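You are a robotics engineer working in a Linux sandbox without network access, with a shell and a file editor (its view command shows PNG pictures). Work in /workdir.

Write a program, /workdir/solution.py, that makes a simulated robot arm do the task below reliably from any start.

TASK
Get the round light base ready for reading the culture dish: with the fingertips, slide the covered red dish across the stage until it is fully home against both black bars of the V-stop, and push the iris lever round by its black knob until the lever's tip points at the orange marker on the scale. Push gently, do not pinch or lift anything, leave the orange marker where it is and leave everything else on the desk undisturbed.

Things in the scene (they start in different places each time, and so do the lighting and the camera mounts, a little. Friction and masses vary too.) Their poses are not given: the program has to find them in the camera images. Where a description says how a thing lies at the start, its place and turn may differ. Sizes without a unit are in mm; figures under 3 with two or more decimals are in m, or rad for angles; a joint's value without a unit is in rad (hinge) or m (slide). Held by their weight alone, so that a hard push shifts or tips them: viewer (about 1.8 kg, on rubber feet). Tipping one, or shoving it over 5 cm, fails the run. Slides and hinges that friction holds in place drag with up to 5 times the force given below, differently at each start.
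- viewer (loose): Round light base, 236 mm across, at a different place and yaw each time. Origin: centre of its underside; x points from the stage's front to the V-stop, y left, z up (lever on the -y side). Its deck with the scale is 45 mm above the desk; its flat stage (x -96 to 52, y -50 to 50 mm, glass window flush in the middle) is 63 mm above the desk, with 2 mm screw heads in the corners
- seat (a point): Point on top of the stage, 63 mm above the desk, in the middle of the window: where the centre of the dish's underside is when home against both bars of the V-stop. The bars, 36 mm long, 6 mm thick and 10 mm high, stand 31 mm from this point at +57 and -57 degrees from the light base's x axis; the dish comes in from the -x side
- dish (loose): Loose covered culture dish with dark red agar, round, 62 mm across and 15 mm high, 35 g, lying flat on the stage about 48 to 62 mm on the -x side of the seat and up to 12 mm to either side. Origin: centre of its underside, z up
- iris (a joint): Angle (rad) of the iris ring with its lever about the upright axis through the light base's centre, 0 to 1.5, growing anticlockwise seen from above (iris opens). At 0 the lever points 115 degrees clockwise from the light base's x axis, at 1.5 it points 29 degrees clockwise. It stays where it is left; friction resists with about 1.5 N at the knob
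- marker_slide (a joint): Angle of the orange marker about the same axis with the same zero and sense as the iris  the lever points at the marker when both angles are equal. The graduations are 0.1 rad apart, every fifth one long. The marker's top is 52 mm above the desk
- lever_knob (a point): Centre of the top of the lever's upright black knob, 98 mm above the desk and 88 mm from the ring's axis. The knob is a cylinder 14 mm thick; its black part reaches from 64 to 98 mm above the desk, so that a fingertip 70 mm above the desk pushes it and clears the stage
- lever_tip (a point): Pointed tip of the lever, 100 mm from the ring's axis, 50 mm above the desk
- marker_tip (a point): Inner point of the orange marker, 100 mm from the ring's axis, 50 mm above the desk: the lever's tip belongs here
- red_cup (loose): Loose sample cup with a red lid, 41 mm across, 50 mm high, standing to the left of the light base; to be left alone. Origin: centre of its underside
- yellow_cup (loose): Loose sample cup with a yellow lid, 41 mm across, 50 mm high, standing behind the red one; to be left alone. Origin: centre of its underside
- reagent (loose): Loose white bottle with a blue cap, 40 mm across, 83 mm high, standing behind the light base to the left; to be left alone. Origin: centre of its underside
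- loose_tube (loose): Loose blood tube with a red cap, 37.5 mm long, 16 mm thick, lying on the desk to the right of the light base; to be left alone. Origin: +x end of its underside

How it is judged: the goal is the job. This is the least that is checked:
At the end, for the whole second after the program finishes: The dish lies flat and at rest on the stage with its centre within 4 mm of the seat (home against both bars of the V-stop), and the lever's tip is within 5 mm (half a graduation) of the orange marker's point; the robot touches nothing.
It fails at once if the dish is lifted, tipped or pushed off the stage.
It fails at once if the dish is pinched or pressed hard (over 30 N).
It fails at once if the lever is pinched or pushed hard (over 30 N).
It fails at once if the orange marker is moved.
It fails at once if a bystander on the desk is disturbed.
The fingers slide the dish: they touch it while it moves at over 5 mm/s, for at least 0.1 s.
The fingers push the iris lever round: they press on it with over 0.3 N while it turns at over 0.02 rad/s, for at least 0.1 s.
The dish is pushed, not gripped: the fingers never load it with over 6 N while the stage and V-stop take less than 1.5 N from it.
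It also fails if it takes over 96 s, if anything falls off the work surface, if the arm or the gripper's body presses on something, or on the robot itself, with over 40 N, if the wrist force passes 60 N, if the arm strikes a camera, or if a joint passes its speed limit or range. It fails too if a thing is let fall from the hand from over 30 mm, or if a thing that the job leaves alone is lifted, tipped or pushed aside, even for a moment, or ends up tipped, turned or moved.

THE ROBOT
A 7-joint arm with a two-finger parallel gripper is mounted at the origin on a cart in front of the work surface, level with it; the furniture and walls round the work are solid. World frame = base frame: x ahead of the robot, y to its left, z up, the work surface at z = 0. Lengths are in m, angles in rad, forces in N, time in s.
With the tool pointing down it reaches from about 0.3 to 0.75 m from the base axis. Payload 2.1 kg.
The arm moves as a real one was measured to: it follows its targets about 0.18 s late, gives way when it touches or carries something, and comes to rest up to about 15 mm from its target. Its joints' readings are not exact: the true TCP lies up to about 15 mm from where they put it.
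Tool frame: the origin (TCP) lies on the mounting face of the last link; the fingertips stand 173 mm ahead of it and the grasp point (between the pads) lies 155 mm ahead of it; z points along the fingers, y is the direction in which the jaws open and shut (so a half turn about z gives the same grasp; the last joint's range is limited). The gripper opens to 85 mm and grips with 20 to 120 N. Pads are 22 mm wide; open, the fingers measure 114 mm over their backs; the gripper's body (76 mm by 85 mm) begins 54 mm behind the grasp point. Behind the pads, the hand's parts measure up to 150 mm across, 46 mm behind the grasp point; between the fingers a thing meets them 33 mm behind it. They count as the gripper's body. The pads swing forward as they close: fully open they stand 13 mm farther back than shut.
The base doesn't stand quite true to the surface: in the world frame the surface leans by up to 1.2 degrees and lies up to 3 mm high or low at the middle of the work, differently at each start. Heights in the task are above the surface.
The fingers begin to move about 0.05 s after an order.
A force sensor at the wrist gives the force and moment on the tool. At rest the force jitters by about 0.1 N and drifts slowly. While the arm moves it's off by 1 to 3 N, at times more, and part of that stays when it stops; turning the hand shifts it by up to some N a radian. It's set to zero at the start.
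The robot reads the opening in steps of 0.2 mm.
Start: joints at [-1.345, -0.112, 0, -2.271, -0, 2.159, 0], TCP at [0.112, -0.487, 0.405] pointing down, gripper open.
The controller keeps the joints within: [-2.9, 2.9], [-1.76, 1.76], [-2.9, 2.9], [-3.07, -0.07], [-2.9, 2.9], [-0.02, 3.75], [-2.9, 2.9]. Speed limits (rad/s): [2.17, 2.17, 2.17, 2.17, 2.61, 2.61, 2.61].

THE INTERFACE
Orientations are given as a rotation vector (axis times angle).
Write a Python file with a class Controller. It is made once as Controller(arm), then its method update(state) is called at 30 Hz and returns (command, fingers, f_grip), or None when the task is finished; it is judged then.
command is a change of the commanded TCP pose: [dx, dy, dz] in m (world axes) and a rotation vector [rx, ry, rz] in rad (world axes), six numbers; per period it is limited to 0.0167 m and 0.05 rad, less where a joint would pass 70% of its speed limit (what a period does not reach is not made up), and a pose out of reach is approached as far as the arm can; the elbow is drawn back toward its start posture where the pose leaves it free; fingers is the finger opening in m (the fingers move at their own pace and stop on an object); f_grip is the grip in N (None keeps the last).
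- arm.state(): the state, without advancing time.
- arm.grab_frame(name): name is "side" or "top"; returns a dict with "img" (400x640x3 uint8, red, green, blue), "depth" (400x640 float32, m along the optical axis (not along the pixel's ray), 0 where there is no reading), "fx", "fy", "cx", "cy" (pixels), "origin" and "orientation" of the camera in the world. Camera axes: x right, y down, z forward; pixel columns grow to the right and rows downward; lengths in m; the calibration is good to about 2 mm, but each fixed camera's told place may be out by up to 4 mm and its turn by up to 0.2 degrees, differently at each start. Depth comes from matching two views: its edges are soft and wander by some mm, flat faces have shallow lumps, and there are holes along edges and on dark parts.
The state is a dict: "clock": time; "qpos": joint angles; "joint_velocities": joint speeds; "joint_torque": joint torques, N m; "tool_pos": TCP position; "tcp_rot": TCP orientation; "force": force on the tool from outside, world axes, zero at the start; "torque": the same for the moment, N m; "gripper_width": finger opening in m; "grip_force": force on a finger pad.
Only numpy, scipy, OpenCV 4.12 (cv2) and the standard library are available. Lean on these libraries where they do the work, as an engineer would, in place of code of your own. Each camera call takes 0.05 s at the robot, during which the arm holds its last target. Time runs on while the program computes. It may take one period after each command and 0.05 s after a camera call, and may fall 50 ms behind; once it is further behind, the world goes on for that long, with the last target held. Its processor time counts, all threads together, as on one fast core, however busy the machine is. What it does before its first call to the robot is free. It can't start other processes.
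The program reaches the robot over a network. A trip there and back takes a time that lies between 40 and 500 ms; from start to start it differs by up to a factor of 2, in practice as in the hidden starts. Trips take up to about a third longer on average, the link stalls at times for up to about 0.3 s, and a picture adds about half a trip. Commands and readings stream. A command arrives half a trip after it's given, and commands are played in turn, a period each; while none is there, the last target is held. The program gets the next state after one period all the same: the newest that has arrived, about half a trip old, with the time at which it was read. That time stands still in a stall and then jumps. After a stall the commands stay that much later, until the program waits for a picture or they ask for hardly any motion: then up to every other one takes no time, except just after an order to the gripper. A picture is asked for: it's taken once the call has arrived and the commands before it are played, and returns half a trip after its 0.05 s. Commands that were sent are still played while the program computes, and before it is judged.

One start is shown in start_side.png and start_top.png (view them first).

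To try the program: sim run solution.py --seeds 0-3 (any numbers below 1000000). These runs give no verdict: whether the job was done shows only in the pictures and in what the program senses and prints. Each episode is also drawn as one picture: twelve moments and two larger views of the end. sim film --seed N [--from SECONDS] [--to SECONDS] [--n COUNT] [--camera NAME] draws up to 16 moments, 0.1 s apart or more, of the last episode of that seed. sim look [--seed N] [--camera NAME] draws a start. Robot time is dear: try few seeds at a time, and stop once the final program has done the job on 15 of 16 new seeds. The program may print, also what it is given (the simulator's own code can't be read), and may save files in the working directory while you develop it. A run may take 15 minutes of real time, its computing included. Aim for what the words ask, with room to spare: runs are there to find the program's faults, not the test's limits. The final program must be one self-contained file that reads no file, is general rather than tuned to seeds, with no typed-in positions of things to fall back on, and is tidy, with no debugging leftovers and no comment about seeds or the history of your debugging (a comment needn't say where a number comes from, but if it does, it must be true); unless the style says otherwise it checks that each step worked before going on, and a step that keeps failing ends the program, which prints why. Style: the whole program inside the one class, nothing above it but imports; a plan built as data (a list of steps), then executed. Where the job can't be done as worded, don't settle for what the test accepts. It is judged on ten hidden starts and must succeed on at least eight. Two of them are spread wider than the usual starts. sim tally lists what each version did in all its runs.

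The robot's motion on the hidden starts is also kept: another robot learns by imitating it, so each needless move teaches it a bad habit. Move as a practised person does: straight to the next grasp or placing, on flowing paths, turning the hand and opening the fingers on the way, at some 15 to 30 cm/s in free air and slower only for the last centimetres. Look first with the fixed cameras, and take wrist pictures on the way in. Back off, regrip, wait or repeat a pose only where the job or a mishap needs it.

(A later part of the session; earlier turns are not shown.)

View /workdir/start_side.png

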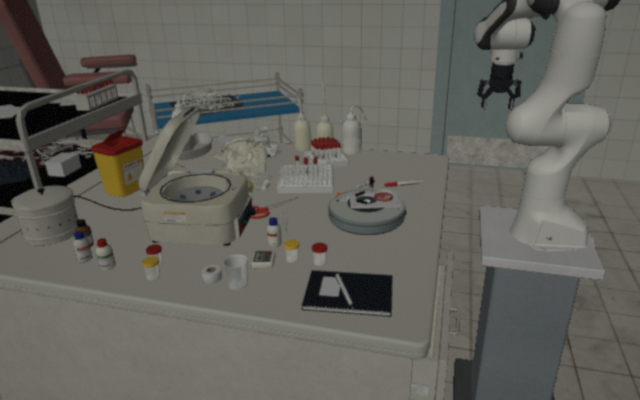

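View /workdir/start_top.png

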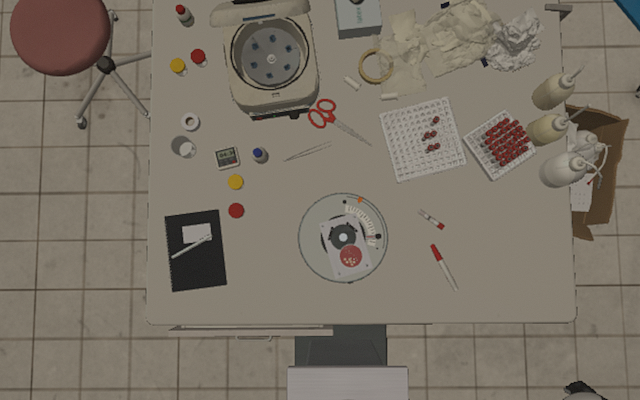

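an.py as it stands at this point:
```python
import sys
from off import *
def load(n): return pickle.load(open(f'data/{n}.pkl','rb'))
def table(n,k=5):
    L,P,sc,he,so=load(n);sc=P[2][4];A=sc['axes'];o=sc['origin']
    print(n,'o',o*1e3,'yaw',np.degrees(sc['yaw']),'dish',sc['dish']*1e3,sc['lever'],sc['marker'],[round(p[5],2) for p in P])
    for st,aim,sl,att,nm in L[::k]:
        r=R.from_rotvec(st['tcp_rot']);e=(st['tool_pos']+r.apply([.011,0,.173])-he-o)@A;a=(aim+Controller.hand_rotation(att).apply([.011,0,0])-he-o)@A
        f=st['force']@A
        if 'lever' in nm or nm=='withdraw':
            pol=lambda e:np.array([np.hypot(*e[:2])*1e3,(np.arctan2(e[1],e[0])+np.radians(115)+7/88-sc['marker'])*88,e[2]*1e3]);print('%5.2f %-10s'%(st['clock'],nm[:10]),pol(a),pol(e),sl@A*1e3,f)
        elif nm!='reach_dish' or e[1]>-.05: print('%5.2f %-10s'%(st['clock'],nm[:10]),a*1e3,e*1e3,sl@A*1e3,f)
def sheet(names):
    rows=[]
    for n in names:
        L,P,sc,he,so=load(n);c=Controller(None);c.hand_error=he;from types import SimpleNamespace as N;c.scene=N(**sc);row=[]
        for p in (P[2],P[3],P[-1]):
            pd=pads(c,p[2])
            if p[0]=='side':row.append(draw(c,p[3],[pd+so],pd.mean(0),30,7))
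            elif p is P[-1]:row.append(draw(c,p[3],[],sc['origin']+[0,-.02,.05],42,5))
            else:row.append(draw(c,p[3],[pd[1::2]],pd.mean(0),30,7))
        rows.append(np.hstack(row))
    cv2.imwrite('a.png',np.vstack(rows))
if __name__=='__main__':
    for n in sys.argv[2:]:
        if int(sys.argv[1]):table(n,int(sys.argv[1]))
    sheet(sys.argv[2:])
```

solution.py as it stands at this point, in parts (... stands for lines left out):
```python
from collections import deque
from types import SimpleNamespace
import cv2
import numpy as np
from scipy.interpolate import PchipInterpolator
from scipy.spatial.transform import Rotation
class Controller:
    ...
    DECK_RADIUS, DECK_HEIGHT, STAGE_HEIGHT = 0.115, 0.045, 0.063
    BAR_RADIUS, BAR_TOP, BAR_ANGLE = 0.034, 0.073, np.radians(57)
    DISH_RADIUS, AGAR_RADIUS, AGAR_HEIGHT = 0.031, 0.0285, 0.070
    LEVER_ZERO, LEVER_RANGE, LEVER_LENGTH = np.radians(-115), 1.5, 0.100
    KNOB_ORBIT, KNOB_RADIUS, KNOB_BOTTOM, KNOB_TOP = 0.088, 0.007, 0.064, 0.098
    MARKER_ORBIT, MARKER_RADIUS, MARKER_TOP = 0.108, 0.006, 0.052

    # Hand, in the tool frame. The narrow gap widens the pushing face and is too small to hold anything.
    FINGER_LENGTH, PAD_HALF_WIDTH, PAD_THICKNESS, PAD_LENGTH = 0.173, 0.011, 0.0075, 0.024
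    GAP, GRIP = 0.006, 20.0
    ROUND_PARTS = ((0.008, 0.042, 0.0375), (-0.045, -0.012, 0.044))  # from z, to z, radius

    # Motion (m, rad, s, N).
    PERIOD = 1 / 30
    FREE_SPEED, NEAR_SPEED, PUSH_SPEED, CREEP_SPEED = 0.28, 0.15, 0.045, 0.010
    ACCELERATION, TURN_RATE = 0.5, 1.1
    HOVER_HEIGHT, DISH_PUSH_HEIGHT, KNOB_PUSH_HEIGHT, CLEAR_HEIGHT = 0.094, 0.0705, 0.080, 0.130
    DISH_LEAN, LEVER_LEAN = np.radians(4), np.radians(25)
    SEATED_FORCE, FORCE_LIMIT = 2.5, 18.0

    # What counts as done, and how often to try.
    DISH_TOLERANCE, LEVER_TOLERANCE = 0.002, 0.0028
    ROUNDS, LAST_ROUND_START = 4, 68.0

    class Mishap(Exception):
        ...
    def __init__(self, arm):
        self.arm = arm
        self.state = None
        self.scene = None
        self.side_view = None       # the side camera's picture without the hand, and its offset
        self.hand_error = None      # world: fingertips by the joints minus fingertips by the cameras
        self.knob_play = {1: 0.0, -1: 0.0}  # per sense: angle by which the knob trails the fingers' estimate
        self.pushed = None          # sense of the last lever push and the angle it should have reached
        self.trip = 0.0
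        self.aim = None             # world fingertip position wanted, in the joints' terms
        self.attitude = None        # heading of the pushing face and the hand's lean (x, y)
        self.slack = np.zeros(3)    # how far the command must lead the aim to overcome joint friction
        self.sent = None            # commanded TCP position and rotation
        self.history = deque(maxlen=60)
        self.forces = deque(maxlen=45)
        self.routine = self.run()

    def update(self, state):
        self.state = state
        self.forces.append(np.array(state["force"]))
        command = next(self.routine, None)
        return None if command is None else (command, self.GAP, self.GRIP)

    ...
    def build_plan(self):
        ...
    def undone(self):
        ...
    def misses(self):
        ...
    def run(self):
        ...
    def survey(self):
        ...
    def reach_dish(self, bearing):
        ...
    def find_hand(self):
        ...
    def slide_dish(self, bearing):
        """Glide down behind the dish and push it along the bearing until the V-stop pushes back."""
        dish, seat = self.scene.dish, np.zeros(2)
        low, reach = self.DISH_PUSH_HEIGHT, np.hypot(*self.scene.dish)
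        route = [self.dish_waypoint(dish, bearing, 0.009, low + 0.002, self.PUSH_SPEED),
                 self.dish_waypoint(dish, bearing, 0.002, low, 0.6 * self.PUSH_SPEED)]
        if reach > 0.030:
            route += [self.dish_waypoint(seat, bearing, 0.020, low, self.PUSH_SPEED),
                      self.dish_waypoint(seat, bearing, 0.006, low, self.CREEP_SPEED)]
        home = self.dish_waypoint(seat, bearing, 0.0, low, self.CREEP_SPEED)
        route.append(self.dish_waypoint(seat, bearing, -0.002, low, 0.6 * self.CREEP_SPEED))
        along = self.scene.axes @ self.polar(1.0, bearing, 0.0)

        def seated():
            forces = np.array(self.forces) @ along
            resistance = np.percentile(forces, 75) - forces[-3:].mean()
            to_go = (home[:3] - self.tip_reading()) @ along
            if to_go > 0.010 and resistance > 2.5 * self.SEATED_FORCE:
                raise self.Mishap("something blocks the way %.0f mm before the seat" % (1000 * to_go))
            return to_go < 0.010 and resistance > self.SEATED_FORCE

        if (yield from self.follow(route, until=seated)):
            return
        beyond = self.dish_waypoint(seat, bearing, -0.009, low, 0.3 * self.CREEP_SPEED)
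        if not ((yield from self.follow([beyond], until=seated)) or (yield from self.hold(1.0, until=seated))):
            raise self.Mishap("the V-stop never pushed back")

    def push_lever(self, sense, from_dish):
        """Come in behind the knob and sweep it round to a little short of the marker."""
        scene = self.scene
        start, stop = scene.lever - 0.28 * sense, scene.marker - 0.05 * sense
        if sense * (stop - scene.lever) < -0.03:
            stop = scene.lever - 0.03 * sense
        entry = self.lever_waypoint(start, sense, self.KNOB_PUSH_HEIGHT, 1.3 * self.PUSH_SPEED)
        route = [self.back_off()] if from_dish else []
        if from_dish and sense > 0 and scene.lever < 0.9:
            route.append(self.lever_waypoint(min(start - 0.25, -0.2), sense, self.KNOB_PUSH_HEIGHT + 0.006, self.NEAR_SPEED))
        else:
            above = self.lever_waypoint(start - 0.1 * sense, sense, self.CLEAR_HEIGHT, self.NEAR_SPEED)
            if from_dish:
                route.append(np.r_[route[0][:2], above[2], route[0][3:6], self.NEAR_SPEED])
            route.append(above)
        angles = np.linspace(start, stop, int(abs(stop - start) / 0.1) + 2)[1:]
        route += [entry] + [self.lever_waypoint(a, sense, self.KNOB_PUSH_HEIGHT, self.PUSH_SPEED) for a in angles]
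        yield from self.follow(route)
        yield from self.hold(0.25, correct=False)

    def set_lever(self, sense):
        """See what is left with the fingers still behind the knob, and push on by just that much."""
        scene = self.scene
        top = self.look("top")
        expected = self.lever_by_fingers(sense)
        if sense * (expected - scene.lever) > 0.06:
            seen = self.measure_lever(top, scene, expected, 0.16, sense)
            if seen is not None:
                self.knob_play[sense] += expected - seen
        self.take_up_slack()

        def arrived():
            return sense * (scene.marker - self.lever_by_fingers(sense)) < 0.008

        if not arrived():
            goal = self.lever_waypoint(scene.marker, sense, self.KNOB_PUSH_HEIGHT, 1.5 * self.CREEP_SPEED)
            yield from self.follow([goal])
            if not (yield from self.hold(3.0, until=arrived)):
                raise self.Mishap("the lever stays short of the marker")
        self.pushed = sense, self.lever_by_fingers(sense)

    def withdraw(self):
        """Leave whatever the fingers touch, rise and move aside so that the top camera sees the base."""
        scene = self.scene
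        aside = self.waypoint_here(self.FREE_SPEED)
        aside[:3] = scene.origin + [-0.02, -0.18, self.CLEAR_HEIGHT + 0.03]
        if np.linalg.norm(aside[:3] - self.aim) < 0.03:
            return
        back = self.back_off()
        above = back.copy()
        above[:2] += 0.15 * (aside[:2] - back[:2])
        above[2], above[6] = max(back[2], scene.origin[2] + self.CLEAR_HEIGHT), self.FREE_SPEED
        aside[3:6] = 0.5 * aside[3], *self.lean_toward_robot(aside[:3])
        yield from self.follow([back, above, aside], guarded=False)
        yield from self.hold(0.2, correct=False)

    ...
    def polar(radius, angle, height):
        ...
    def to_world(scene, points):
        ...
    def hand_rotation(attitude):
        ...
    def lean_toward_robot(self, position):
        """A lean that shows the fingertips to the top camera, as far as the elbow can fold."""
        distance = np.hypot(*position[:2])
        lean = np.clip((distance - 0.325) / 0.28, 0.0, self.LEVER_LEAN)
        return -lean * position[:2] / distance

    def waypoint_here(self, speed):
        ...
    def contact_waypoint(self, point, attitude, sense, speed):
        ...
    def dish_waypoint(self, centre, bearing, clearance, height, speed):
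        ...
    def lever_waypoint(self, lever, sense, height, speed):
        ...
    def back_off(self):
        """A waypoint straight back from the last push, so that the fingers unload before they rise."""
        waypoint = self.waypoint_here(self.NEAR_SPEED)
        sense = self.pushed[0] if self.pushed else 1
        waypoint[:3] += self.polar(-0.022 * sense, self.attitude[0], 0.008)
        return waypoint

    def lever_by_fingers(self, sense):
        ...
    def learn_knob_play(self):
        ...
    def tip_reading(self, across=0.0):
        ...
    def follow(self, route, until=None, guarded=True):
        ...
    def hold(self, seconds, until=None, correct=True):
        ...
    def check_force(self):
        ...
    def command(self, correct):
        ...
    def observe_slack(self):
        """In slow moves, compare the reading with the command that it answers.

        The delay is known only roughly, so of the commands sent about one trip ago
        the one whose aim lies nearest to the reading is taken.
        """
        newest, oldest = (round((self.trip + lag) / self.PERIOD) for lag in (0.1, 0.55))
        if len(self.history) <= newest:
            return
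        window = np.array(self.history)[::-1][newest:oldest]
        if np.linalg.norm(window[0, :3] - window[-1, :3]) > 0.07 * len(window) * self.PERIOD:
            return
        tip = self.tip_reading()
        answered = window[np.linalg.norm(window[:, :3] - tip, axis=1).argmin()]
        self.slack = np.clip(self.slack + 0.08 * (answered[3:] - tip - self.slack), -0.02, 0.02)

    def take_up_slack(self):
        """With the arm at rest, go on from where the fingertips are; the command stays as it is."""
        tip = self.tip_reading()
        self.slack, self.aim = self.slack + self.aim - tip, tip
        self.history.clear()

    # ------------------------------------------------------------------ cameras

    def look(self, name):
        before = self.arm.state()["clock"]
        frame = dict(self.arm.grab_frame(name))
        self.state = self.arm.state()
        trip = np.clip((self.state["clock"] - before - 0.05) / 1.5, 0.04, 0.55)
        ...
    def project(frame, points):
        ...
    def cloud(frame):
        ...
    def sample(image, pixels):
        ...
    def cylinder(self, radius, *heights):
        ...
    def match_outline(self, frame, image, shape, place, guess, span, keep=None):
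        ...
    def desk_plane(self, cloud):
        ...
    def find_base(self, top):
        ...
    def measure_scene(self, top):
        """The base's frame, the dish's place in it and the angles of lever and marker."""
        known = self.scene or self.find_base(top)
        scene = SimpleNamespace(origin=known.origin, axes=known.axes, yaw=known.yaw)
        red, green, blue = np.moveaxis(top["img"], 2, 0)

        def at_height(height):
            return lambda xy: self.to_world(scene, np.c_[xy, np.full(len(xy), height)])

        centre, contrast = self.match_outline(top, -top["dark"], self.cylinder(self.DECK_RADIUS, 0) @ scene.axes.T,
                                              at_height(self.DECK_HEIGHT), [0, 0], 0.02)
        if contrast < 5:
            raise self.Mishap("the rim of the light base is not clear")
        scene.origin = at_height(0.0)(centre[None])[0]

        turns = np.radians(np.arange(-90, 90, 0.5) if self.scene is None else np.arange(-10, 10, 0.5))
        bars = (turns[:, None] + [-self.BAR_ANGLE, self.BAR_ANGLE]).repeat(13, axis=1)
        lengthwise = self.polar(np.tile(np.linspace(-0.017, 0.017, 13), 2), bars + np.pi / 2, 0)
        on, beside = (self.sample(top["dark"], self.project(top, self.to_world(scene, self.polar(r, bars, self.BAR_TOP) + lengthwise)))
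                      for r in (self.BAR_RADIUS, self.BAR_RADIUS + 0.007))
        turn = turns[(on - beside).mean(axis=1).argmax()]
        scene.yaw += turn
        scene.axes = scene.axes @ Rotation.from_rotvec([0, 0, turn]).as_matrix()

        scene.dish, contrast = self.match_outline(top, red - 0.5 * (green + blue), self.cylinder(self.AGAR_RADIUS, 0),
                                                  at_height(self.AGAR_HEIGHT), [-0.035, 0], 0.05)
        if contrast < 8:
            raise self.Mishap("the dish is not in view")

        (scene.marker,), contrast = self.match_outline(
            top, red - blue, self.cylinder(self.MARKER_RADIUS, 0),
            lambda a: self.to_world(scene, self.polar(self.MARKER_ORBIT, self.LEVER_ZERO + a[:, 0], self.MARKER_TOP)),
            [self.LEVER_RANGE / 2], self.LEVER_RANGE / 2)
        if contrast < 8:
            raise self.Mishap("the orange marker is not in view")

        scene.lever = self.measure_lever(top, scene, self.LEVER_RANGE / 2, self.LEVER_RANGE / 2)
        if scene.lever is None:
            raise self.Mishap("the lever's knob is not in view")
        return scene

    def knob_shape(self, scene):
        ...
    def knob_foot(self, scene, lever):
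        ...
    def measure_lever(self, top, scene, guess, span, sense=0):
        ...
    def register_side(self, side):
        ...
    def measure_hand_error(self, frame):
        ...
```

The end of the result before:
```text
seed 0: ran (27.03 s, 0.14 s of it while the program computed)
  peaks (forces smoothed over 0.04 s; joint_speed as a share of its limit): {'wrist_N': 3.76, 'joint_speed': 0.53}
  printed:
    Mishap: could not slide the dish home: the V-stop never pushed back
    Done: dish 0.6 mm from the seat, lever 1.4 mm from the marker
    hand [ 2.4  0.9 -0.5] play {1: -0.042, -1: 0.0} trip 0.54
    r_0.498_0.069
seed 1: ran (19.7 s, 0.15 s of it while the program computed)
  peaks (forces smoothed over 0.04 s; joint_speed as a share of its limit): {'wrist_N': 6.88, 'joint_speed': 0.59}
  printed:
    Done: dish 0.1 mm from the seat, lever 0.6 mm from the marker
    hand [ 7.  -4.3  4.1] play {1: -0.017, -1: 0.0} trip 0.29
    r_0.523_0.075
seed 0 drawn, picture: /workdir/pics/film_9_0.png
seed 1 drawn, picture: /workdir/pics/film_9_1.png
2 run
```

```bash
cd /workdir; python3 an.py 5 r_0.498_0.069 r_0.523_0.075
```

View /workdir/a.png

View /workdir/pics/film_9_1.png

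```text
r_0.498_0.069 o [503.8 -67.1   6.3] yaw -20.0 dish [-50.2   8.9] 0.306 1.3679999999999997 [np.float64(0.35), np.float64(0.45), np.float64(0.5), np.float64(0.52), np.float64(0.53), np.float64(0.54)]
 5.67 slide_dish [-112.3   13.9   91.1] [-114.5   13.7   94.3] [6.3 4.2 0.3] [-0.8 -0.4 -0.1]
 5.84 slide_dish [-107.6   14.9   85.4] [-114.5   13.5   94.3] [6.3 4.2 0.3] [-0.6 -0.4 -0.3]
 6.01 slide_dish [-102.2   15.5   80.2] [-114.5   13.5   94.3] [6.3 4.2 0.3] [-0.9 -0.3 -0.3]
 6.09 slide_dish [-96.1  15.8  75.9] [-114.5   13.5   94.3] [6.3 4.2 0.3] [-0.7 -0.4 -0.3]
 6.36 slide_dish [-89.4  15.9  72.4] [-114.2   13.2   94.5] [6.3 4.2 0.1] [-0.8 -0.3 -0.1]
 6.45 slide_dish [-83.8  14.9  70.6] [-113.2   12.9   94. ] [6.1 4.3 0. ] [-1.1 -0.2  0.1]
 6.67 slide_dish [-79.3  14.1  70.5] [-108.4   13.4   88.3] [ 5.8  4.6 -0.1] [-1.1 -0.2  0.1]
 6.75 slide_dish [-74.6  13.2  70.4] [-106.2   13.7   85.7] [ 5.5  4.9 -0.1] [-1.  -0.4  0. ]
 7.01 slide_dish [-69.4  12.3  70.4] [-97.2  14.4  78. ] [ 5.6  5.2 -0.4] [-0.9 -0.6 -0.1]
 7.20 slide_dish [-63.5  11.3  70.5] [-89.9  14.8  74.1] [ 5.6  5.3 -0.6] [-0.9  0.1 -0.3]
 7.28 slide_dish [-56.8  10.1  70.5] [-87.2  14.7  72.8] [ 5.6  5.3 -0.7] [-0.5 -0.3 -0.4]
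 7.53 slide_dish [-49.5   8.8  70.5] [-80.2  14.5  71.5] [ 5.7  5.1 -0.9] [-0.7  0.2 -0.2]
 7.69 slide_dish [-43.3   7.7  70.5] [-75.8  14.5  71.6] [ 5.8  4.8 -1. ] [-1.1  0.   0. ]
 7.82 slide_dish [-39.7   7.   70.5] [-72.   14.2  71.6] [ 5.5  4.5 -1.1] [-1.  -0.1 -0. ]
 8.00 slide_dish [-37.5   6.6  70.5] [-65.3  13.6  71.6] [ 5.4  4.2 -1.3] [-1.3 -0.5  0.2]
 8.18 slide_dish [-35.8   6.4  70.5] [-59.1  12.9  71.2] [ 5.3  3.9 -1.4] [-1.2 -0.2  0.1]
 8.38 slide_dish [-34.4   6.1  70.5] [-51.1  12.   71.1] [ 5.5  3.4 -1.4] [-1.  -0.9 -0.2]
 8.49 slide_dish [-33.    5.9  70.5] [-46.2  11.3  70.9] [ 5.3  3.  -1.4] [-0.9 -0.2  0.3]
 8.68 slide_dish [-31.9   5.6  70.5] [-40.7  10.5  69.9] [ 5.3  2.6 -1.2] [-0.9 -0.6 -0.4]
 8.83 slide_dish [-30.8   5.5  70.5] [-38.4  10.2  69.4] [ 5.3  2.1 -0.9] [-1.1 -0.2 -0.2]
 9.02 slide_dish [-29.7   5.3  70.5] [-36.4   9.9  69.2] [ 5.1  1.6 -0.6] [-1.2 -0.6  0.2]
 9.12 slide_dish [-28.8   5.1  70.5] [-35.4   9.7  69.3] [ 5.   1.3 -0.4] [-1.1 -0.8 -0. ]
 9.37 slide_dish [-28.4   5.   70.5] [-33.3   8.8  69.3] [ 4.9  1.  -0.3] [-0.7 -0.  -0.1]
 9.53 slide_dish [-27.9   4.9  70.5] [-32.    8.2  69.3] [ 4.9  0.8 -0.2] [-0.5 -0.3 -0.5]
 9.68 slide_dish [-27.4   4.9  70.5] [-31.    7.6  69.4] [ 4.9  0.6 -0.1] [-0.8 -0.9  0.1]
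 9.88 slide_dish [-26.9   4.8  70.5] [-30.    6.8  69.5] [4.9 0.5 0. ] [-0.9 -0.4 -0.1]
10.03 slide_dish [-26.4   4.7  70.5] [-29.2   6.2  69.5] [4.9 0.5 0.2] [-1.1 -0.3 -0.4]
10.18 slide_dish [-25.9   4.6  70.5] [-28.8   5.9  69.6] [4.9 0.5 0.3] [-0.8 -0.2 -0.2]
10.35 slide_dish [-25.4   4.5  70.5] [-28.3   5.5  69.7] [4.9 0.5 0.4] [-0.8 -0.6 -0.2]
10.53 slide_dish [-24.9   4.4  70.5] [-27.8   5.1  69.8] [4.8 0.4 0.5] [-1.  -0.3 -0.2]
10.63 slide_dish [-24.4   4.3  70.5] [-27.5   5.   69.8] [4.9 0.4 0.5] [-0.7 -0.4  0. ]
10.86 slide_dish [-24.    4.2  70.5] [-26.9   4.6  70. ] [4.9 0.4 0.6] [-1.  -0.3  0. ]
11.03 slide_dish [-23.5   4.2  70.5] [-26.4   4.5  70.1] [4.9 0.4 0.6] [-0.9 -0.4 -0.3]
11.18 slide_dish [-23.    4.1  70.5] [-26.1   4.4  70.1] [4.9 0.5 0.7] [-1.4 -0.2 -0.5]
11.36 slide_dish [-22.5   4.   70.5] [-26.    4.4  70.1] [5.  0.5 0.7] [-1.8 -0.3 -0.5]
11.53 slide_dish [-22.    3.9  70.5] [-26.    4.4  70.1] [5.1 0.4 0.8] [-2.  -0.3 -0.1]
11.69 slide_dish [-21.7   3.8  70.5] [-26.    4.4  70.1] [5.4 0.4 0.9] [-2.3 -0.1  0. ]
11.78 slide_dish [-21.7   3.8  70.5] [-25.9   4.4  70.1] [5.8 0.3 0.9] [-2.1  0.  -0.1]
12.01 slide_dish [-21.7   3.8  70.5] [-25.9   4.3  70.1] [6.2 0.3 1. ] [-2.2 -0.  -0.2]
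12.20 slide_dish [-21.7   3.8  70.5] [-25.9   4.4  70.1] [6.6 0.2 1. ] [-2.6  0.2  0.2]
12.35 slide_dish [-21.7   3.8  70.5] [-25.8   4.4  70.1] [7.  0.1 1.1] [-3.   0.4  0.3]
12.52 slide_dish [-21.7   3.8  70.5] [-25.8   4.4  70.1] [7.5 0.1 1.1] [-3.2  0.6  0.2]
12.65 withdraw   [ 22.6 324.1  70.6] [ 26.2 325.   70.1] [ 8.1 -0.   1.2] [-3.3  0.6  0.5]
12.82 withdraw   [ 31.8 323.1  72.3] [ 26.1 325.   70.1] [ 8.9 -0.2  1.3] [-3.5  0.8  0.6]
12.94 withdraw   [ 43.  327.1  86.7] [ 26.1 325.   70.1] [ 9.6 -0.3  1.4] [-3.6  0.6  0.6]
13.18 withdraw   [  36.6 -195.9  116.5] [ 26.1 325.   70.1] [10.3 -0.4  1.5] [-3.9  0.8  0.8]
13.35 withdraw   [  44.1 -115.   141.2] [ 26.1 325.   70.1] [10.7 -0.4  1.5] [-4.2  0.6  1. ]
13.53 withdraw   [ 79.1 -74.  154.4] [ 26.1 324.8  70. ] [10.  -0.2  1.8] [-3.9  0.4  0.8]
13.69 withdraw   [120.6 -59.4 162.3] [ 26.4 323.4  70. ] [ 9.5 -0.1  2. ] [-1.4 -0.8  0.6]
13.85 withdraw   [153.8 -53.7 165.9] [ 27.7 320.7  74.5] [ 9.5 -0.1  2. ] [-1.4  0.5 -0.8]
14.03 withdraw   [174.1 -51.3 167.2] [  25.1 -196.8   99.1] [ 9.5 -0.1  2. ] [-2.4 -0.2 -0.7]
14.20 withdraw   [181.2 -50.6 167.5] [ 34.4 -95.  133.9] [ 9.5 -0.1  2. ] [-0.7  0.9  1.1]
14.37 withdraw   [181.4 -50.6 167.5] [ 75.5 -61.2 153. ] [ 9.5 -0.1  2. ] [-1.2 -0.7  0.5]
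15.39 push_lever [179.2 -51.2 167.4] [182.4 -46.9 168.5] [ 9.5 -0.1  2. ] [-0.9 -0.9 -0.3]
15.62 push_lever [166.7 -54.9 167.1] [182.3 -46.9 168.5] [ 9.5 -0.1  2. ] [-0.9 -0.7 -0.3]
15.77 push_lever [147.2 -62.3 165.9] [182.3 -46.9 168.4] [ 9.5 -0.1  2. ] [-0.9 -0.9 -0.1]
15.94 push_lever [128.6 -72.1 163.6] [182.4 -46.9 168.5] [ 7.4 -0.5  1.7] [-0.9 -0.7 -0.3]
16.12 push_lever [112.1 -84.9 159.7] [182.1 -46.9 168.4] [ 5.6 -0.9  1.4] [-0.7 -0.7 -0.4]
16.29 push_lever [  98.7 -101.3  153.5] [177.8 -47.6 165.3] [ 4.8 -1.8  1.8] [ 0.3 -1.9 -0.3]
16.40 push_lever [  90.  -120.2  142.5] [168.5 -49.  161.6] [ 4.7 -2.5  2.5] [-1.1 -2.2 -0.1]
16.63 push_lever [  88.2 -126.3  120.1] [137.4 -57.3 157.1] [ 4.7 -2.5  2.5] [-0.3  0.3 -0.7]
16.76 push_lever [  88.2 -124.1   99.4] [123.4 -64.9 156.2] [ 4.7 -2.5  2.5] [-1.3  0.5 -0.4]
16.95 push_lever [  88.2 -121.    84.4] [108.9 -77.6 153.6] [ 4.7 -2.5  2.5] [-0.2 -1.3 -0.4]
17.12 push_lever [  88.1 -113.6   80. ] [ 95.9 -93.6 147.7] [ 4.7 -2.5  2.5] [-0.7  0.5  1. ]
17.29 push_lever [  88.2 -106.2   80. ] [  88.6 -112.2  137.2] [ 4.7 -2.5  2.5] [-1.2  0.5 -0.2]
17.47 push_lever [ 88.2 -98.8  80. ] [  90.2 -121.1  122.5] [ 4.7 -2.5  2.5] [-0.6 -0.3 -0.5]
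17.62 push_lever [ 88.2 -91.5  80. ] [  91.1 -121.8  105.1] [ 4.7 -2.5  2.5] [-0.5  0.8 -1. ]
17.78 push_lever [ 88.2 -84.2  80. ] [  92.5 -122.2   88.3] [ 4.9 -2.2  2.4] [-1.2 -0.1 -0.6]
17.94 push_lever [ 88.2 -76.8  80. ] [  92.5 -117.6   81. ] [ 5.7 -1.   2.2] [-1.   0.4 -0.3]
18.12 push_lever [ 88.2 -69.5  80. ] [  90.5 -108.2   82.7] [ 6.  -0.7  1.6] [-0.7 -0.2 -0.7]
18.28 push_lever [ 88.2 -62.1  80. ] [  89.6 -101.7   84.2] [ 5.8 -0.8  0.6] [ 0.  -0.1 -0.5]
18.38 push_lever [ 88.2 -54.8  80. ] [ 89.4 -97.8  84.7] [ 5.6 -0.9 -0.3] [-0.5  0.4  0.6]
18.51 push_lever [ 88.2 -47.5  80. ] [ 89.2 -91.9  85. ] [ 5.5 -1.1 -1. ] [-1.1 -0.3 -0.5]
18.70 push_lever [ 88.3 -40.1  80. ] [ 89.4 -83.9  84.7] [ 5.3 -1.2 -1.4] [-1.9 -0.9  0.3]
18.94 push_lever [ 88.2 -32.8  80. ] [ 89.2 -73.6  84.4] [ 5.4 -0.7 -1.7] [-2.3 -2.2  0.7]
19.09 push_lever [ 88.3 -25.5  80. ] [ 88.9 -66.9  83.9] [ 5.7 -0.4 -2. ] [-2.4 -2.8  0.4]
19.27 push_lever [ 88.3 -18.1  80. ] [ 89.3 -58.5  83.6] [ 5.9 -0.2 -2.4] [-3.  -1.9  1.1]
19.43 push_lever [ 88.3 -10.8  80. ] [ 89.4 -51.6  83.2] [ 5.8 -0.  -2.8] [-2.6 -1.6  1.2]
19.64 push_lever [88.3 -4.8 80. ] [ 89.4 -42.8  82.3] [ 5.5 -0.  -3.1] [-2.6 -1.6  1.5]
19.80 push_lever [88.3 -4.4 80. ] [ 89.4 -35.6  82.2] [ 5.4 -0.  -3.2] [-2.4 -2.2  1.1]
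19.97 set_lever  [88.7 -5.6 79.5] [ 89.4 -27.9  82.1] [ 6.2  1.3 -2.6] [-1.7 -3.2  1.7]
21.04 set_lever  [88.4 -3.2 79.8] [88.9 -5.9 79.5] [ 6.2  1.3 -2.6] [-1.5 -2.5  1.2]
21.22 set_lever  [88.3 -1.7 80. ] [88.9 -5.9 79.5] [ 6.2  1.3 -2.6] [-1.3 -2.5  1.3]
21.30 set_lever  [88.3 -1.7 80. ] [88.9 -5.9 79.5] [ 6.2  1.3 -2.6] [-1.5 -2.3  1.1]
21.54 set_lever  [88.3 -1.7 80. ] [88.9 -5.9 79.6] [ 6.2  1.4 -2.6] [-1.7 -2.4  1.1]
21.70 set_lever  [88.3 -1.7 80. ] [88.9 -5.5 79.6] [ 6.2  1.4 -2.6] [-1.9 -2.5  0.8]
21.81 set_lever  [88.3 -1.7 80. ] [89.  -4.8 79.6] [ 6.1  1.5 -2.6] [-1.6 -1.9  0.8]
22.02 set_lever  [88.3 -1.7 80. ] [89.1 -3.9 79.5] [ 6.   1.5 -2.5] [-2.  -2.   0.9]
22.15 set_lever  [88.3 -1.7 80. ] [89.2 -3.9 79.4] [ 6.2  2.  -2.4] [-2.3 -1.9  0.9]
22.38 set_lever  [88.3 -1.7 80. ] [89.2 -3.5 79.4] [ 6.5  2.5 -2.2] [-1.9 -1.8  0.9]
22.54 set_lever  [88.3 -1.7 80. ] [89.2 -3.2 79.4] [ 6.5  2.7 -2.1] [-1.7 -2.2  0.8]
22.65 set_lever  [88.3 -1.7 80. ] [89.2 -3.  79.4] [ 6.5  2.8 -2. ] [-1.7 -2.4  0.8]
22.88 set_lever  [88.3 -1.7 80. ] [89.2 -2.7 79.4] [ 6.4  2.9 -1.9] [-1.6 -2.   0.6]
23.05 withdraw   [88.3 -2.8 80.1] [89.1 -2.3 79.5] [ 6.4  3.1 -1.8] [-1.4 -3.   0.9]
23.22 withdraw   [ 89.6 -14.8  83. ] [89.  -2.  79.5] [ 6.4  3.2 -1.7] [-1.1 -2.9  0.3]
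23.32 withdraw   [ 96.2 -25.9 101.9] [89.  -1.9 79.5] [ 6.3  3.2 -1.6] [-1.  -2.9  0.4]
23.54 withdraw   [104.8 -30.8 137.5] [89.  -1.6 79.6] [ 6.2  3.2 -1.5] [-1.  -2.9  0.4]
23.69 withdraw   [135.8 -42.5 158.9] [89.1 -1.6 79.6] [ 6.1  3.3 -1.5] [-1.1 -3.3  0.3]
23.88 withdraw   [161.1 -48.3 165.1] [89.2 -1.5 79.6] [ 5.9  3.3 -1.4] [-1.1 -2.3  0.5]
24.01 withdraw   [173.9 -50.6 166.1] [89.8 -2.  79.6] [ 5.8  3.4 -1.4] [-0.9 -1.2 -0.5]
24.06 withdraw   [175.3 -50.8 166.1] [90.2 -2.5 79.6] [ 5.8  3.4 -1.4] [-0.7 -0.7 -1. ]
24.36            [  47.6 -168.7  166.1] [ 66.3 -82.8 102.6] [ 5.8  3.4 -1.4] [-1.4 -1.1 -0.9]
r_0.523_0.075 o [521.9  16.9   1.9] yaw 18.0 dish [-57.4  -1.9] 0.3015 0.8145 [np.float64(0.18), np.float64(0.24), np.float64(0.29), np.float64(0.3), np.float64(0.29)]
 3.60 reach_dish [-119.9    2.4   89.9] [-185.6  -28.5  119.1] [0.2 0.1 0.2] [ 0.3  0.9 -1.4]
 3.77 reach_dish [-119.6    2.5   89.7] [-160.3   -9.1  108.7] [0.2 0.1 0.2] [ 1.2  2.  -0.4]
 3.91 slide_dish [-126.3    5.5   88.9] [-142.1    1.9  100.7] [ 7.1 -3.   0.9] [ 0.1  2.1 -0.4]
 4.62 slide_dish [-121.2    3.8   85. ] [-126.5    5.7   89.1] [ 7.1 -3.   0.9] [ 0.2  1.  -0.2]
 4.80 slide_dish [-115.1    1.9   81.1] [-126.5    5.6   89.1] [ 7.1 -3.   0.9] [ 0.4  1.2 -0.1]
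 4.96 slide_dish [-108.7   -0.    77.6] [-126.2    5.2   89.3] [ 7.2 -3.   0.8] [-0.2  0.8  0. ]
 5.13 slide_dish [-102.2   -1.9   74.5] [-123.1    3.7   88.1] [ 7.  -2.7  0.5] [0.9 1.2 0.6]
 5.28 slide_dish [-95.5  -3.4  71.8] [-118.7    2.3   85.2] [ 6.9 -2.5  0.1] [ 0.1  1.  -0.3]
 5.45 slide_dish [-90.3  -3.   70.5] [-112.8    0.6   81.4] [ 6.7 -2.3 -0.1] [ 0.4  0.8 -0.1]
 5.62 slide_dish [-85.8  -2.8  70.4] [-106.    -1.    77.5] [ 6.7 -2.3 -0.2] [0.  1.4 0.1]
 5.80 slide_dish [-81.   -2.7  70.4] [-99.   -2.3  74.1] [ 6.6 -2.4 -0.3] [ 0.6  0.8 -0.1]
 5.97 slide_dish [-75.8  -2.5  70.4] [-93.2  -2.1  71.6] [ 6.5 -2.7 -0.3] [-0.3  1.3 -0.2]
 6.10 slide_dish [-70.1  -2.3  70.4] [-89.2  -1.7  70.9] [ 6.5 -3.  -0.4] [0.4 1.4 0. ]
 6.28 slide_dish [-63.6  -2.1  70.4] [-83.8  -1.6  70.9] [ 6.5 -3.1 -0.5] [ 0.2  1.2 -0.3]
 6.45 slide_dish [-56.6  -1.9  70.5] [-78.7  -1.7  71. ] [ 6.5 -3.2 -0.6] [ 0.6  1.  -0.1]
 6.62 slide_dish [-49.1  -1.6  70.5] [-72.9  -1.9  71. ] [ 6.6 -3.2 -0.7] [ 0.3  1.3 -0. ]
 6.79 slide_dish [-43.3  -1.4  70.5] [-66.3  -2.1  71. ] [ 6.5 -3.2 -0.8] [ 0.3  1.1 -0.3]
 6.96 slide_dish [-39.9  -1.3  70.5] [-59.2  -2.   70.9] [ 6.5 -3.1 -0.8] [-0.   1.6  0.5]
 7.11 slide_dish [-37.8  -1.3  70.5] [-52.2  -1.9  70.8] [ 6.5 -3.  -0.9] [0.2 1.9 0.4]
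 7.30 slide_dish [-36.1  -1.2  70.5] [-43.7  -1.6  70.3] [ 6.5 -3.  -0.8] [ 0.1  0.7 -0.3]
 7.47 slide_dish [-34.7  -1.1  70.5] [-39.   -1.6  69.6] [ 6.5 -2.9 -0.5] [0.3 0.9 0.4]
 7.57 slide_dish [-33.3  -1.1  70.5] [-37.2  -1.7  69.3] [ 6.5 -2.8 -0.2] [0.  1.1 0.1]
 7.80 slide_dish [-32.2  -1.1  70.5] [-34.5  -1.7  69.3] [ 6.2 -2.6  0.1] [0.3 1.  0.8]
 7.95 slide_dish [-31.1  -1.   70.5] [-33.2  -1.6  69.4] [ 6.  -2.5  0.3] [0.7 0.7 0.3]
 8.12 slide_dish [-30.   -1.   70.5] [-31.9  -1.4  69.6] [ 5.8 -2.4  0.6] [0.4 1.1 0.5]
 8.29 slide_dish [-29.2  -1.   70.5] [-30.9  -1.4  69.8] [ 5.7 -2.3  0.7] [0.1 1.2 0.4]
 8.45 slide_dish [-28.7  -1.   70.5] [-30.5  -1.4  69.8] [ 5.6 -2.2  0.9] [-0.1  1.   0.1]
 8.62 slide_dish [-28.2  -0.9  70.5] [-30.5  -1.4  69.8] [ 5.7 -2.1  1. ] [-0.5  0.8  0.3]
 8.79 slide_dish [-27.7  -0.9  70.5] [-30.4  -1.4  69.8] [ 5.8 -2.1  1.1] [-0.8  1.2  0.4]
 8.96 slide_dish [-27.2  -0.9  70.5] [-30.4  -1.4  69.8] [ 5.8 -2.   1.2] [-1.2  1.1  0.3]
 9.11 slide_dish [-26.7  -0.9  70.5] [-30.4  -1.4  69.8] [ 6.1 -2.   1.3] [-1.3  0.7  0.4]
 9.30 slide_dish [-26.2  -0.9  70.5] [-30.4  -1.3  69.8] [ 6.5 -1.9  1.4] [-1.4  1.   0.6]
 9.47 slide_dish [-25.7  -0.9  70.5] [-30.3  -1.4  69.8] [ 6.9 -1.8  1.5] [-1.6  0.9  0.6]
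 9.63 slide_dish [-25.2  -0.8  70.5] [-30.3  -1.3  69.8] [ 7.3 -1.7  1.6] [-1.9  1.   0.7]
 9.78 slide_dish [-24.7  -0.8  70.5] [-30.3  -1.4  69.8] [ 7.8 -1.6  1.7] [-2.3  0.8  0.9]
 9.97 slide_dish [-24.2  -0.8  70.5] [-30.2  -1.3  69.8] [ 8.3 -1.5  1.8] [-3.   0.8  0.9]
10.13 slide_dish [-23.7  -0.8  70.5] [-30.1  -1.3  69.8] [ 8.9 -1.5  1.9] [-3.4  0.7  1.2]
10.23 slide_dish [-23.2  -0.8  70.5] [-30.1  -1.4  69.8] [ 9.6 -1.4  2. ] [-3.5  0.6  1.3]
10.46 slide_dish [-22.7  -0.8  70.5] [-30.1  -1.3  69.8] [10.4 -1.3  2. ] [-4.   0.7  1.5]
10.63 slide_dish [-22.2  -0.7  70.5] [-30.   -1.4  69.8] [11.2 -1.2  2.1] [-4.4  0.6  1.5]
10.80 push_lever [ 26.3 388.3  71.9] [  30.  -160.5   69.8] [12.  -1.1  2.2] [-5.1  0.5  1.9]
10.94 push_lever [  43.  -164.2   77.6] [  30.  -160.6   69.8] [12.9 -1.   2.3] [-5.3  0.5  2.2]
11.08 push_lever [  50.6 -136.5   80.8] [  29.9 -160.6   69.8] [13.9 -0.9  2.4] [-5.9  0.6  2.4]
11.26 push_lever [  57.5 -122.    82.3] [  30.  -160.5   69.8] [14.3 -0.5  3. ] [-5.1  0.4  1.9]
11.43 push_lever [  65.  -111.6   83.6] [  30.3 -160.    69.8] [14.1 -0.   3.6] [-1.5  1.9 -0. ]
11.63 push_lever [  73.8 -103.    84.8] [  32.8 -128.1   73.2] [13.9  1.6  3.5] [-1.7  1.6  0.1]
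11.78 push_lever [ 86.6 -93.2  85.9] [  39.8 -102.8   75.9] [9.7 3.2 4.4] [1.2 0.7 0. ]
11.95 push_lever [ 88.9 -78.9  81.9] [ 48.8 -90.   78.7] [4.6 3.9 5.5] [1.  0.5 0.8]
12.12 push_lever [ 88.3 -68.1  80. ] [ 58.4 -84.   80.9] [1.1 4.2 6.1] [ 1.1  1.4 -0.3]
12.31 push_lever [ 88.3 -60.3  80. ] [ 73.5 -81.4  83.2] [-0.9  4.6  6.1] [0.1 0.5 0.1]
12.47 push_lever [ 88.3 -52.9  80. ] [ 81.  -81.3  83.6] [-0.9  4.6  6.1] [0.5 1.  1.2]
12.62 push_lever [ 88.3 -45.6  80. ] [ 83.8 -79.3  84.7] [-0.7  4.3  5.9] [0.2 1.  0.3]
12.79 push_lever [ 88.2 -38.3  80. ] [ 84.2 -73.8  86.7] [-0.1  3.7  4.1] [-0.2  0.6  0.6]
12.96 push_lever [ 88.3 -30.9  80. ] [ 82.4 -66.3  87.6] [-0.4  2.8  2.2] [0.9 1.3 1. ]
13.14 push_lever [ 88.3 -23.6  80. ] [ 80.7 -56.8  87.5] [-1.3  1.7  0.9] [0.6 2.  0.9]
13.28 push_lever [ 88.3 -16.2  80. ] [ 80.3 -49.5  86.8] [-2.2  0.5  0.2] [1.1 1.5 0.3]
13.40 push_lever [88.3 -8.9 80. ] [ 80.2 -43.3  85.1] [-2.5 -0.5  0.2] [-1.3  1.3  1.4]
13.57 push_lever [88.3 -4.4 80. ] [ 80.3 -36.6  83.8] [-2.3 -1.4  0.1] [-1.5  1.6  2.3]
13.79 push_lever [88.3 -4.4 80. ] [ 80.6 -27.2  83.5] [-2.3 -1.4  0.1] [-1.1  2.   2. ]
14.49 set_lever  [ 82.1 -10.6  81.3] [ 81.8 -11.3  81.5] [ 5.6 -6.4 -1.3] [-1.6  2.2  1.6]
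14.62 set_lever  [83.3 -8.3 81.1] [ 81.8 -11.3  81.5] [ 5.6 -6.4 -1.3] [-1.5  2.2  1.4]
14.84 set_lever  [84.5 -6.1 80.8] [ 81.8 -11.3  81.4] [ 5.6 -6.4 -1.3] [-1.5  2.2  1.6]
14.98 set_lever  [85.8 -4.  80.5] [ 82.1 -11.1  81.4] [ 5.6 -6.3 -1.3] [-1.5  2.6  1.6]
15.17 set_lever  [87.2 -2.  80.2] [ 83.3 -11.   80.5] [ 5.7 -6.1 -1.2] [-1.9  2.2  1. ]
15.33 set_lever  [88.3 -0.3 80. ] [ 85.4 -10.2  79.7] [ 6.  -5.5 -0.8] [-1.5  1.8  0.3]
15.50 set_lever  [88.3 -0.3 80. ] [87.3 -8.4 78.9] [ 6.3 -4.8 -0.4] [-1.2  1.6  0.5]
15.68 set_lever  [88.3 -0.3 80. ] [88.1 -5.7 78.6] [ 6.5 -4.3 -0.1] [-1.7  2.1  0.6]
15.84 set_lever  [88.3 -0.3 80. ] [88.3 -3.1 78.6] [ 6.6 -4.3  0.1] [-1.7  1.6  0.3]
15.97 set_lever  [88.3 -0.3 80. ] [88.3 -1.8 78.6] [ 6.5 -4.5  0.2] [-1.6  1.4  0.4]
16.16 set_lever  [88.3 -0.3 80. ] [88.3 -1.2 78.7] [ 6.4 -4.8  0.3] [-1.6  1.2  0.3]
16.32 withdraw   [88.3 -0.7 80. ] [88.3 -1.  78.7] [ 6.7 -4.5  0.7] [-1.5  1.4  0.5]
16.50 withdraw   [ 89.3 -10.   81.8] [88.4 -0.9 78.7] [ 6.8 -4.5  0.9] [-1.8  1.5  0.4]
16.64 withdraw   [ 94.9 -25.   95.7] [88.5 -0.7 78.7] [ 6.9 -4.5  1.2] [-1.6  1.7  0.5]
16.84 withdraw   [101.2 -32.2 129. ] [88.6 -0.5 78.7] [ 6.9 -4.4  1.4] [-1.6  2.   0.3]
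17.00 withdraw   [128.7 -50.2 151.5] [90.5 -1.8 78.9] [ 6.8 -4.1  1.6] [0.2 1.8 0.3]
17.18 withdraw   [154.4 -59.7 158.3] [98.1 -7.7 83.2] [ 6.6 -3.2  1.6] [ 1.1  1.9 -1.7]
17.33 withdraw   [169.2 -63.7 159.4] [109.8 -15.2 105.2] [ 6.6 -3.2  1.6] [ 0.4  0.7 -2.2]
17.44 withdraw   [172.1 -64.3 159.4] [121.1 -23.7 127.9] [ 6.6 -3.2  1.6] [0.7 1.1 0.9]
17.68 withdraw   [172.1 -64.3 159.4] [150.  -45.8 157.4] [ 6.6 -3.2  1.6] [-0.4  0.9  1. ]
```

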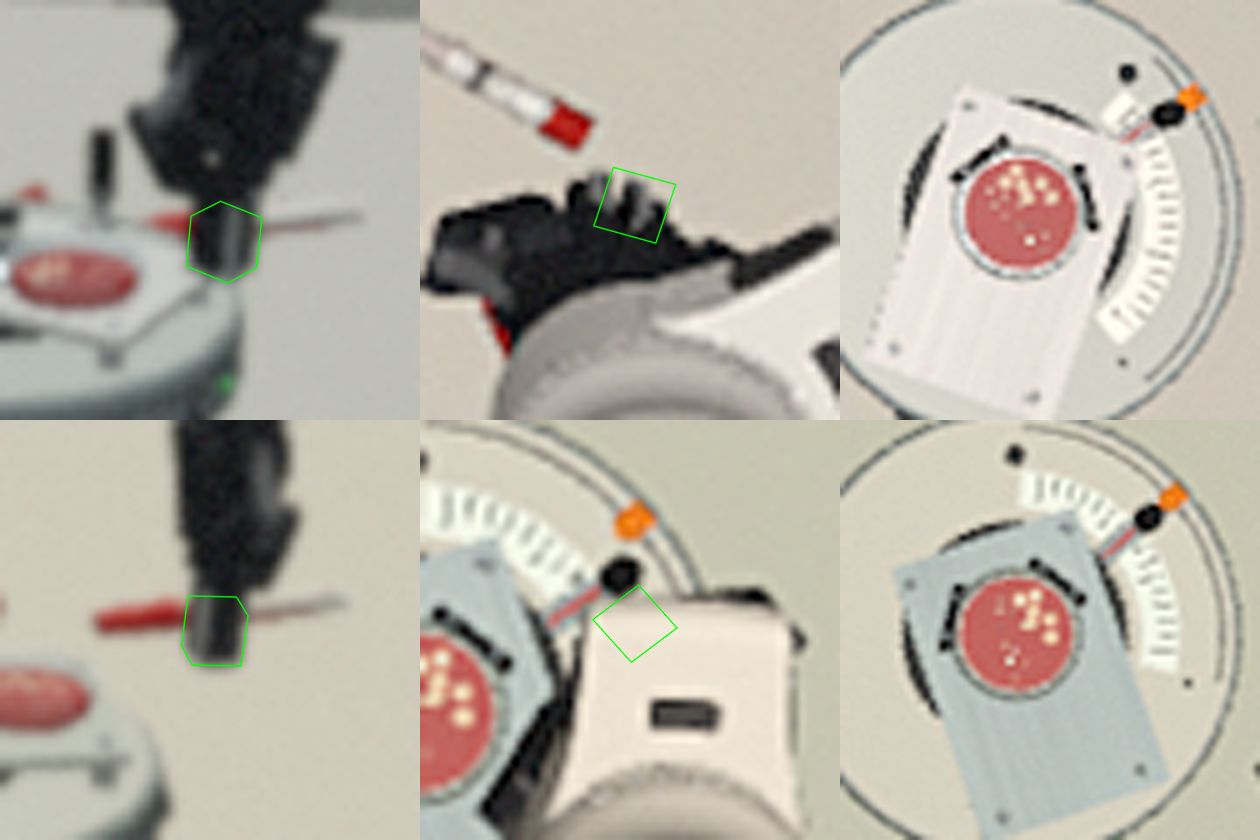

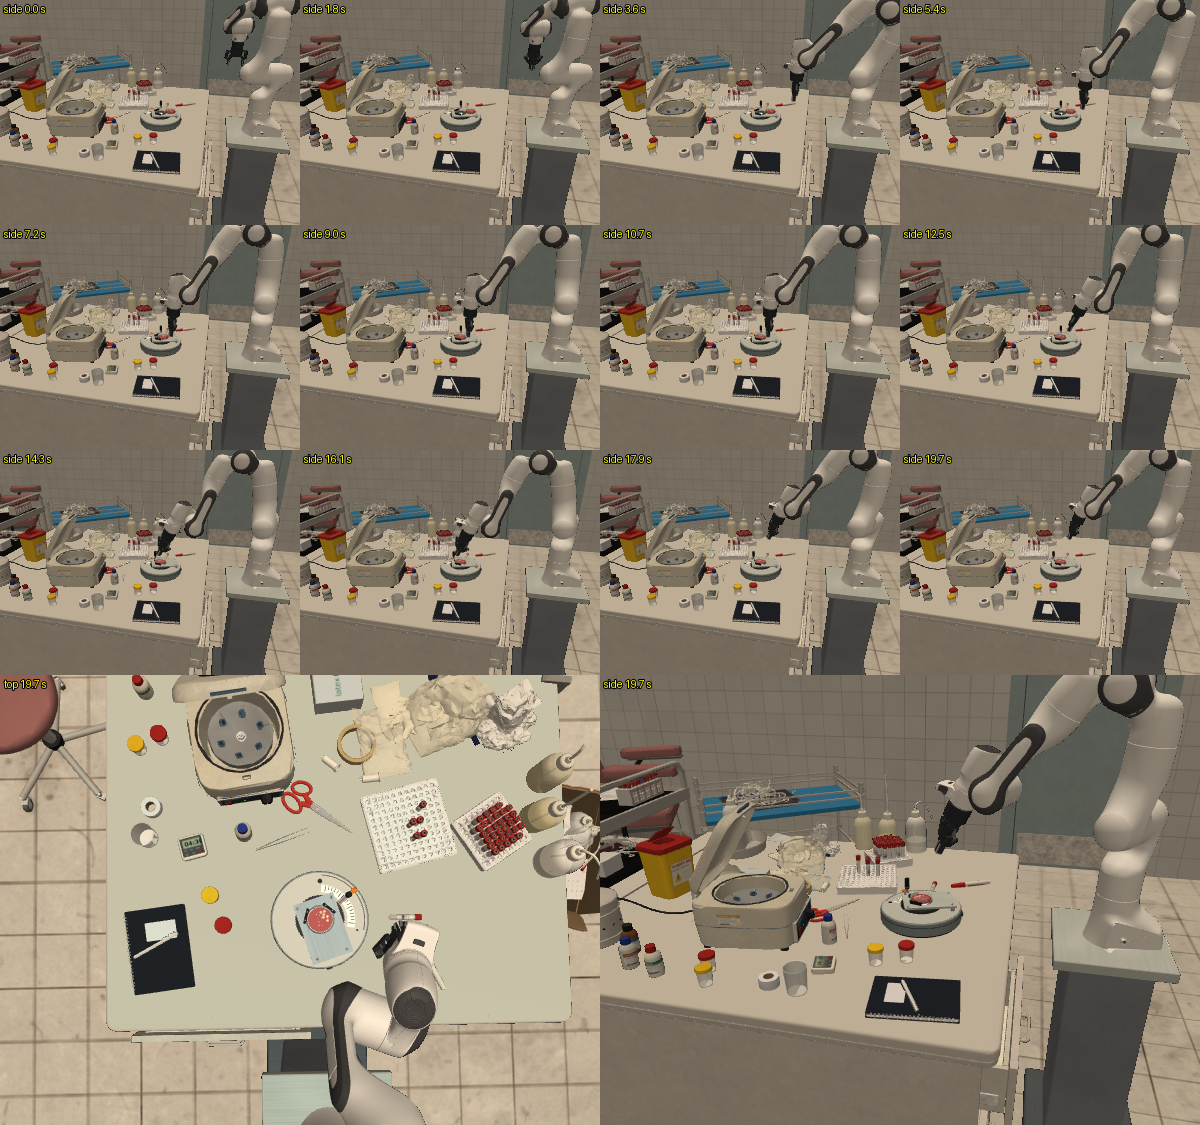

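```bash
cd /workdir; python3 - <<'E'
s=open('solution.py').read()
def rep(a,b):
    global s
    assert s.count(a)==1,a
    s=s.replace(a,b)
a=s.index('        dish, seat = self.scene.dish, np.zeros(2)');b=s.index('    def push_lever')
s=s[:a]+'''        dish, seat, low = self.scene.dish, np.zeros(2), self.DISH_PUSH_HEIGHT
        route = [self.dish_waypoint(dish, bearing, 0.009, low + 0.002, self.PUSH_SPEED),
                 self.dish_waypoint(dish, bearing, 0.002, low, self.PUSH_SPEED)]
        if np.hypot(*dish) > 0.020:
            route.append(self.dish_waypoint(seat, bearing, 0.012, low, self.PUSH_SPEED))
        home = self.dish_waypoint(seat, bearing, 0.0, low, 1.5 * self.CREEP_SPEED)
        route += [home] + [self.dish_waypoint(seat, bearing, -beyond, low, self.CREEP_SPEED) for beyond in (0.004, 0.022)]
        along = self.scene.axes @ self.polar(1.0, bearing, 0.0)
        recent, unloaded = deque(maxlen=3), deque([self.state["force"] @ along], maxlen=30)
        free_slack = self.slack

        def seated():
            recent.append(self.state["force"] @ along)
            resistance = np.median(unloaded) - np.mean(recent)
            to_go = (home[:3] - self.tip_reading()) @ along
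            if to_go < 0.010:
                return resistance > self.SEATED_FORCE
            if resistance > 3 * self.SEATED_FORCE:
                raise self.Mishap("something blocks the way %.0f mm before the seat" % (1000 * to_go))
            unloaded.append(recent[-1])
            return False

        if not (yield from self.follow(route, until=seated)):
            raise self.Mishap("the V-stop never pushed back")
        self.set_slack(free_slack)

'''+s[b:]
rep("        self.forces = deque(maxlen=45)\n","")
rep('        self.forces.append(np.array(state["force"]))\n',"")
rep("0.28, 0.15, 0.045, 0.010","0.28, 0.15, 0.045, 0.008")
rep("0.094, 0.0705, 0.080, 0.130","0.094, 0.0705, 0.081, 0.130")
rep("DISH_LEAN, LEVER_LEAN = np.radians(4), np.radians(25)","DISH_LEAN, VIEW_LEAN, MAX_LEAN = np.radians([4, 28, 34])")
rep("= 2.5, 18.0","= 1.8, 18.0")
rep("GAP, GRIP = 0.006","GAP, GRIP = 0.007")
rep("scene.marker - 0.05 * sense","scene.marker - 0.07 * sense")
rep("        yield from self.hold(0.25, correct=False)","        yield from self.hold(0.35, correct=False)")
rep("< 0.008\n","< 0.012\n")
rep("self.KNOB_PUSH_HEIGHT, 1.5 * self.CREEP_SPEED)","self.KNOB_PUSH_HEIGHT, 0.5 * self.PUSH_SPEED)")
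rep('''        back = self.back_off()
''','''        back = self.back_off()
        self.history.clear()
''')
rep('''        lean = np.clip((distance - 0.325) / 0.28, 0.0, self.LEVER_LEAN)
''','''        sight = position - self.scene.camera
        wanted = self.VIEW_LEAN + sight[:2] @ position[:2] / distance / -sight[2]
        lean = np.clip(min(wanted, (distance - 0.325) / 0.28), 0.0, self.MAX_LEAN)
''')
rep("axes=known.axes, yaw=known.yaw)","axes=known.axes, yaw=known.yaw, camera=top[\"origin\"])")
rep("        waypoint[:3] += self.polar(-0.022 * sense, self.attitude[0], 0.008)","        waypoint[:3] = self.tip_reading() + self.polar(-0.024 * sense, self.attitude[0], 0.007)")
rep("if len(self.history) <= newest:","if len(self.history) < oldest:")
rep("-0.02, 0.02)\n","-0.035, 0.035)\n")
a=s.index('    def take_up_slack');b=s.index('    # ------------------------------------------------------------------ cameras')
s=s[:a]+'''    def set_slack(self, slack):
        """Split the present command anew into aim and slack; the command itself stays as it is."""
        self.aim, self.slack = self.aim + self.slack - slack, slack
        self.history.clear()

    def take_up_slack(self):
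        """With the arm at rest, go on from where the fingertips are."""
        self.set_slack(self.aim + self.slack - self.tip_reading())
        self.history.extend([np.r_[self.aim, self.aim + self.slack]] * self.history.maxlen)

'''+s[b:]
open('solution.py','w').write(s)
t=open('an.py').read()
t=t.replace("for p in (P[2],P[3],P[-1]):","for p in (P[2],P[3],P[-1],list(P[-1])):")
open('an.py','w').write(t)
E
cat solution.py tail.py > dev.py; sim run dev.py --seeds 2-5
```

```text
seed 2: ran (18.42 s, 0.09 s of it while the program computed)
  peaks (forces smoothed over 0.04 s; joint_speed as a share of its limit): {'wrist_N': 11.87, 'joint_speed': 0.71}
  printed:
    Done: dish 0.3 mm from the seat, lever 1.2 mm from the marker
    hand [ 4.1 -0.9  2.1] play {1: -0.052, -1: 0.0} trip 0.40
    r_0.480_0.047
seed 3: ran (16.78 s, 0.07 s of it while the program computed)
  peaks (forces smoothed over 0.04 s; joint_speed as a share of its limit): {'wrist_N': 3.8, 'joint_speed': 0.64}
  printed:
    Done: dish 0.3 mm from the seat, lever 1.2 mm from the marker
    hand [5.6 3.9 4.9] play {1: -0.015, -1: 0.0} trip 0.35
    r_0.472_0.058
seed 4: ran (19.35 s, 0.08 s of it while the program computed)
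  peaks (forces smoothed over 0.04 s; joint_speed as a share of its limit): {'wrist_N': 7.03, 'joint_speed': 0.69}
  printed:
    Done: dish 0.4 mm from the seat, lever 1.6 mm from the marker
    hand [9.4 0.8 5.3] play {1: 0.009, -1: 0.0} trip 0.47
    r_0.518_0.078
seed 5: ran (19.09 s, 0.12 s of it while the program computed)
  peaks (forces smoothed over 0.04 s; joint_speed as a share of its limit): {'wrist_N': 4.68, 'joint_speed': 0.7}
  printed:
    Done: dish 0.2 mm from the seat, lever 1.0 mm from the marker
    hand [6.2 3.  6.3] play {1: -0.065, -1: 0.0} trip 0.40
    r_0.475_0.048
seed 2 drawn, picture: /workdir/pics/film_13_2.png
seed 3 drawn, picture: /workdir/pics/film_13_3.png
seed 4 drawn, picture: /workdir/pics/film_13_4.png
seed 5 drawn, picture: /workdir/pics/film_13_5.png
4 run
```

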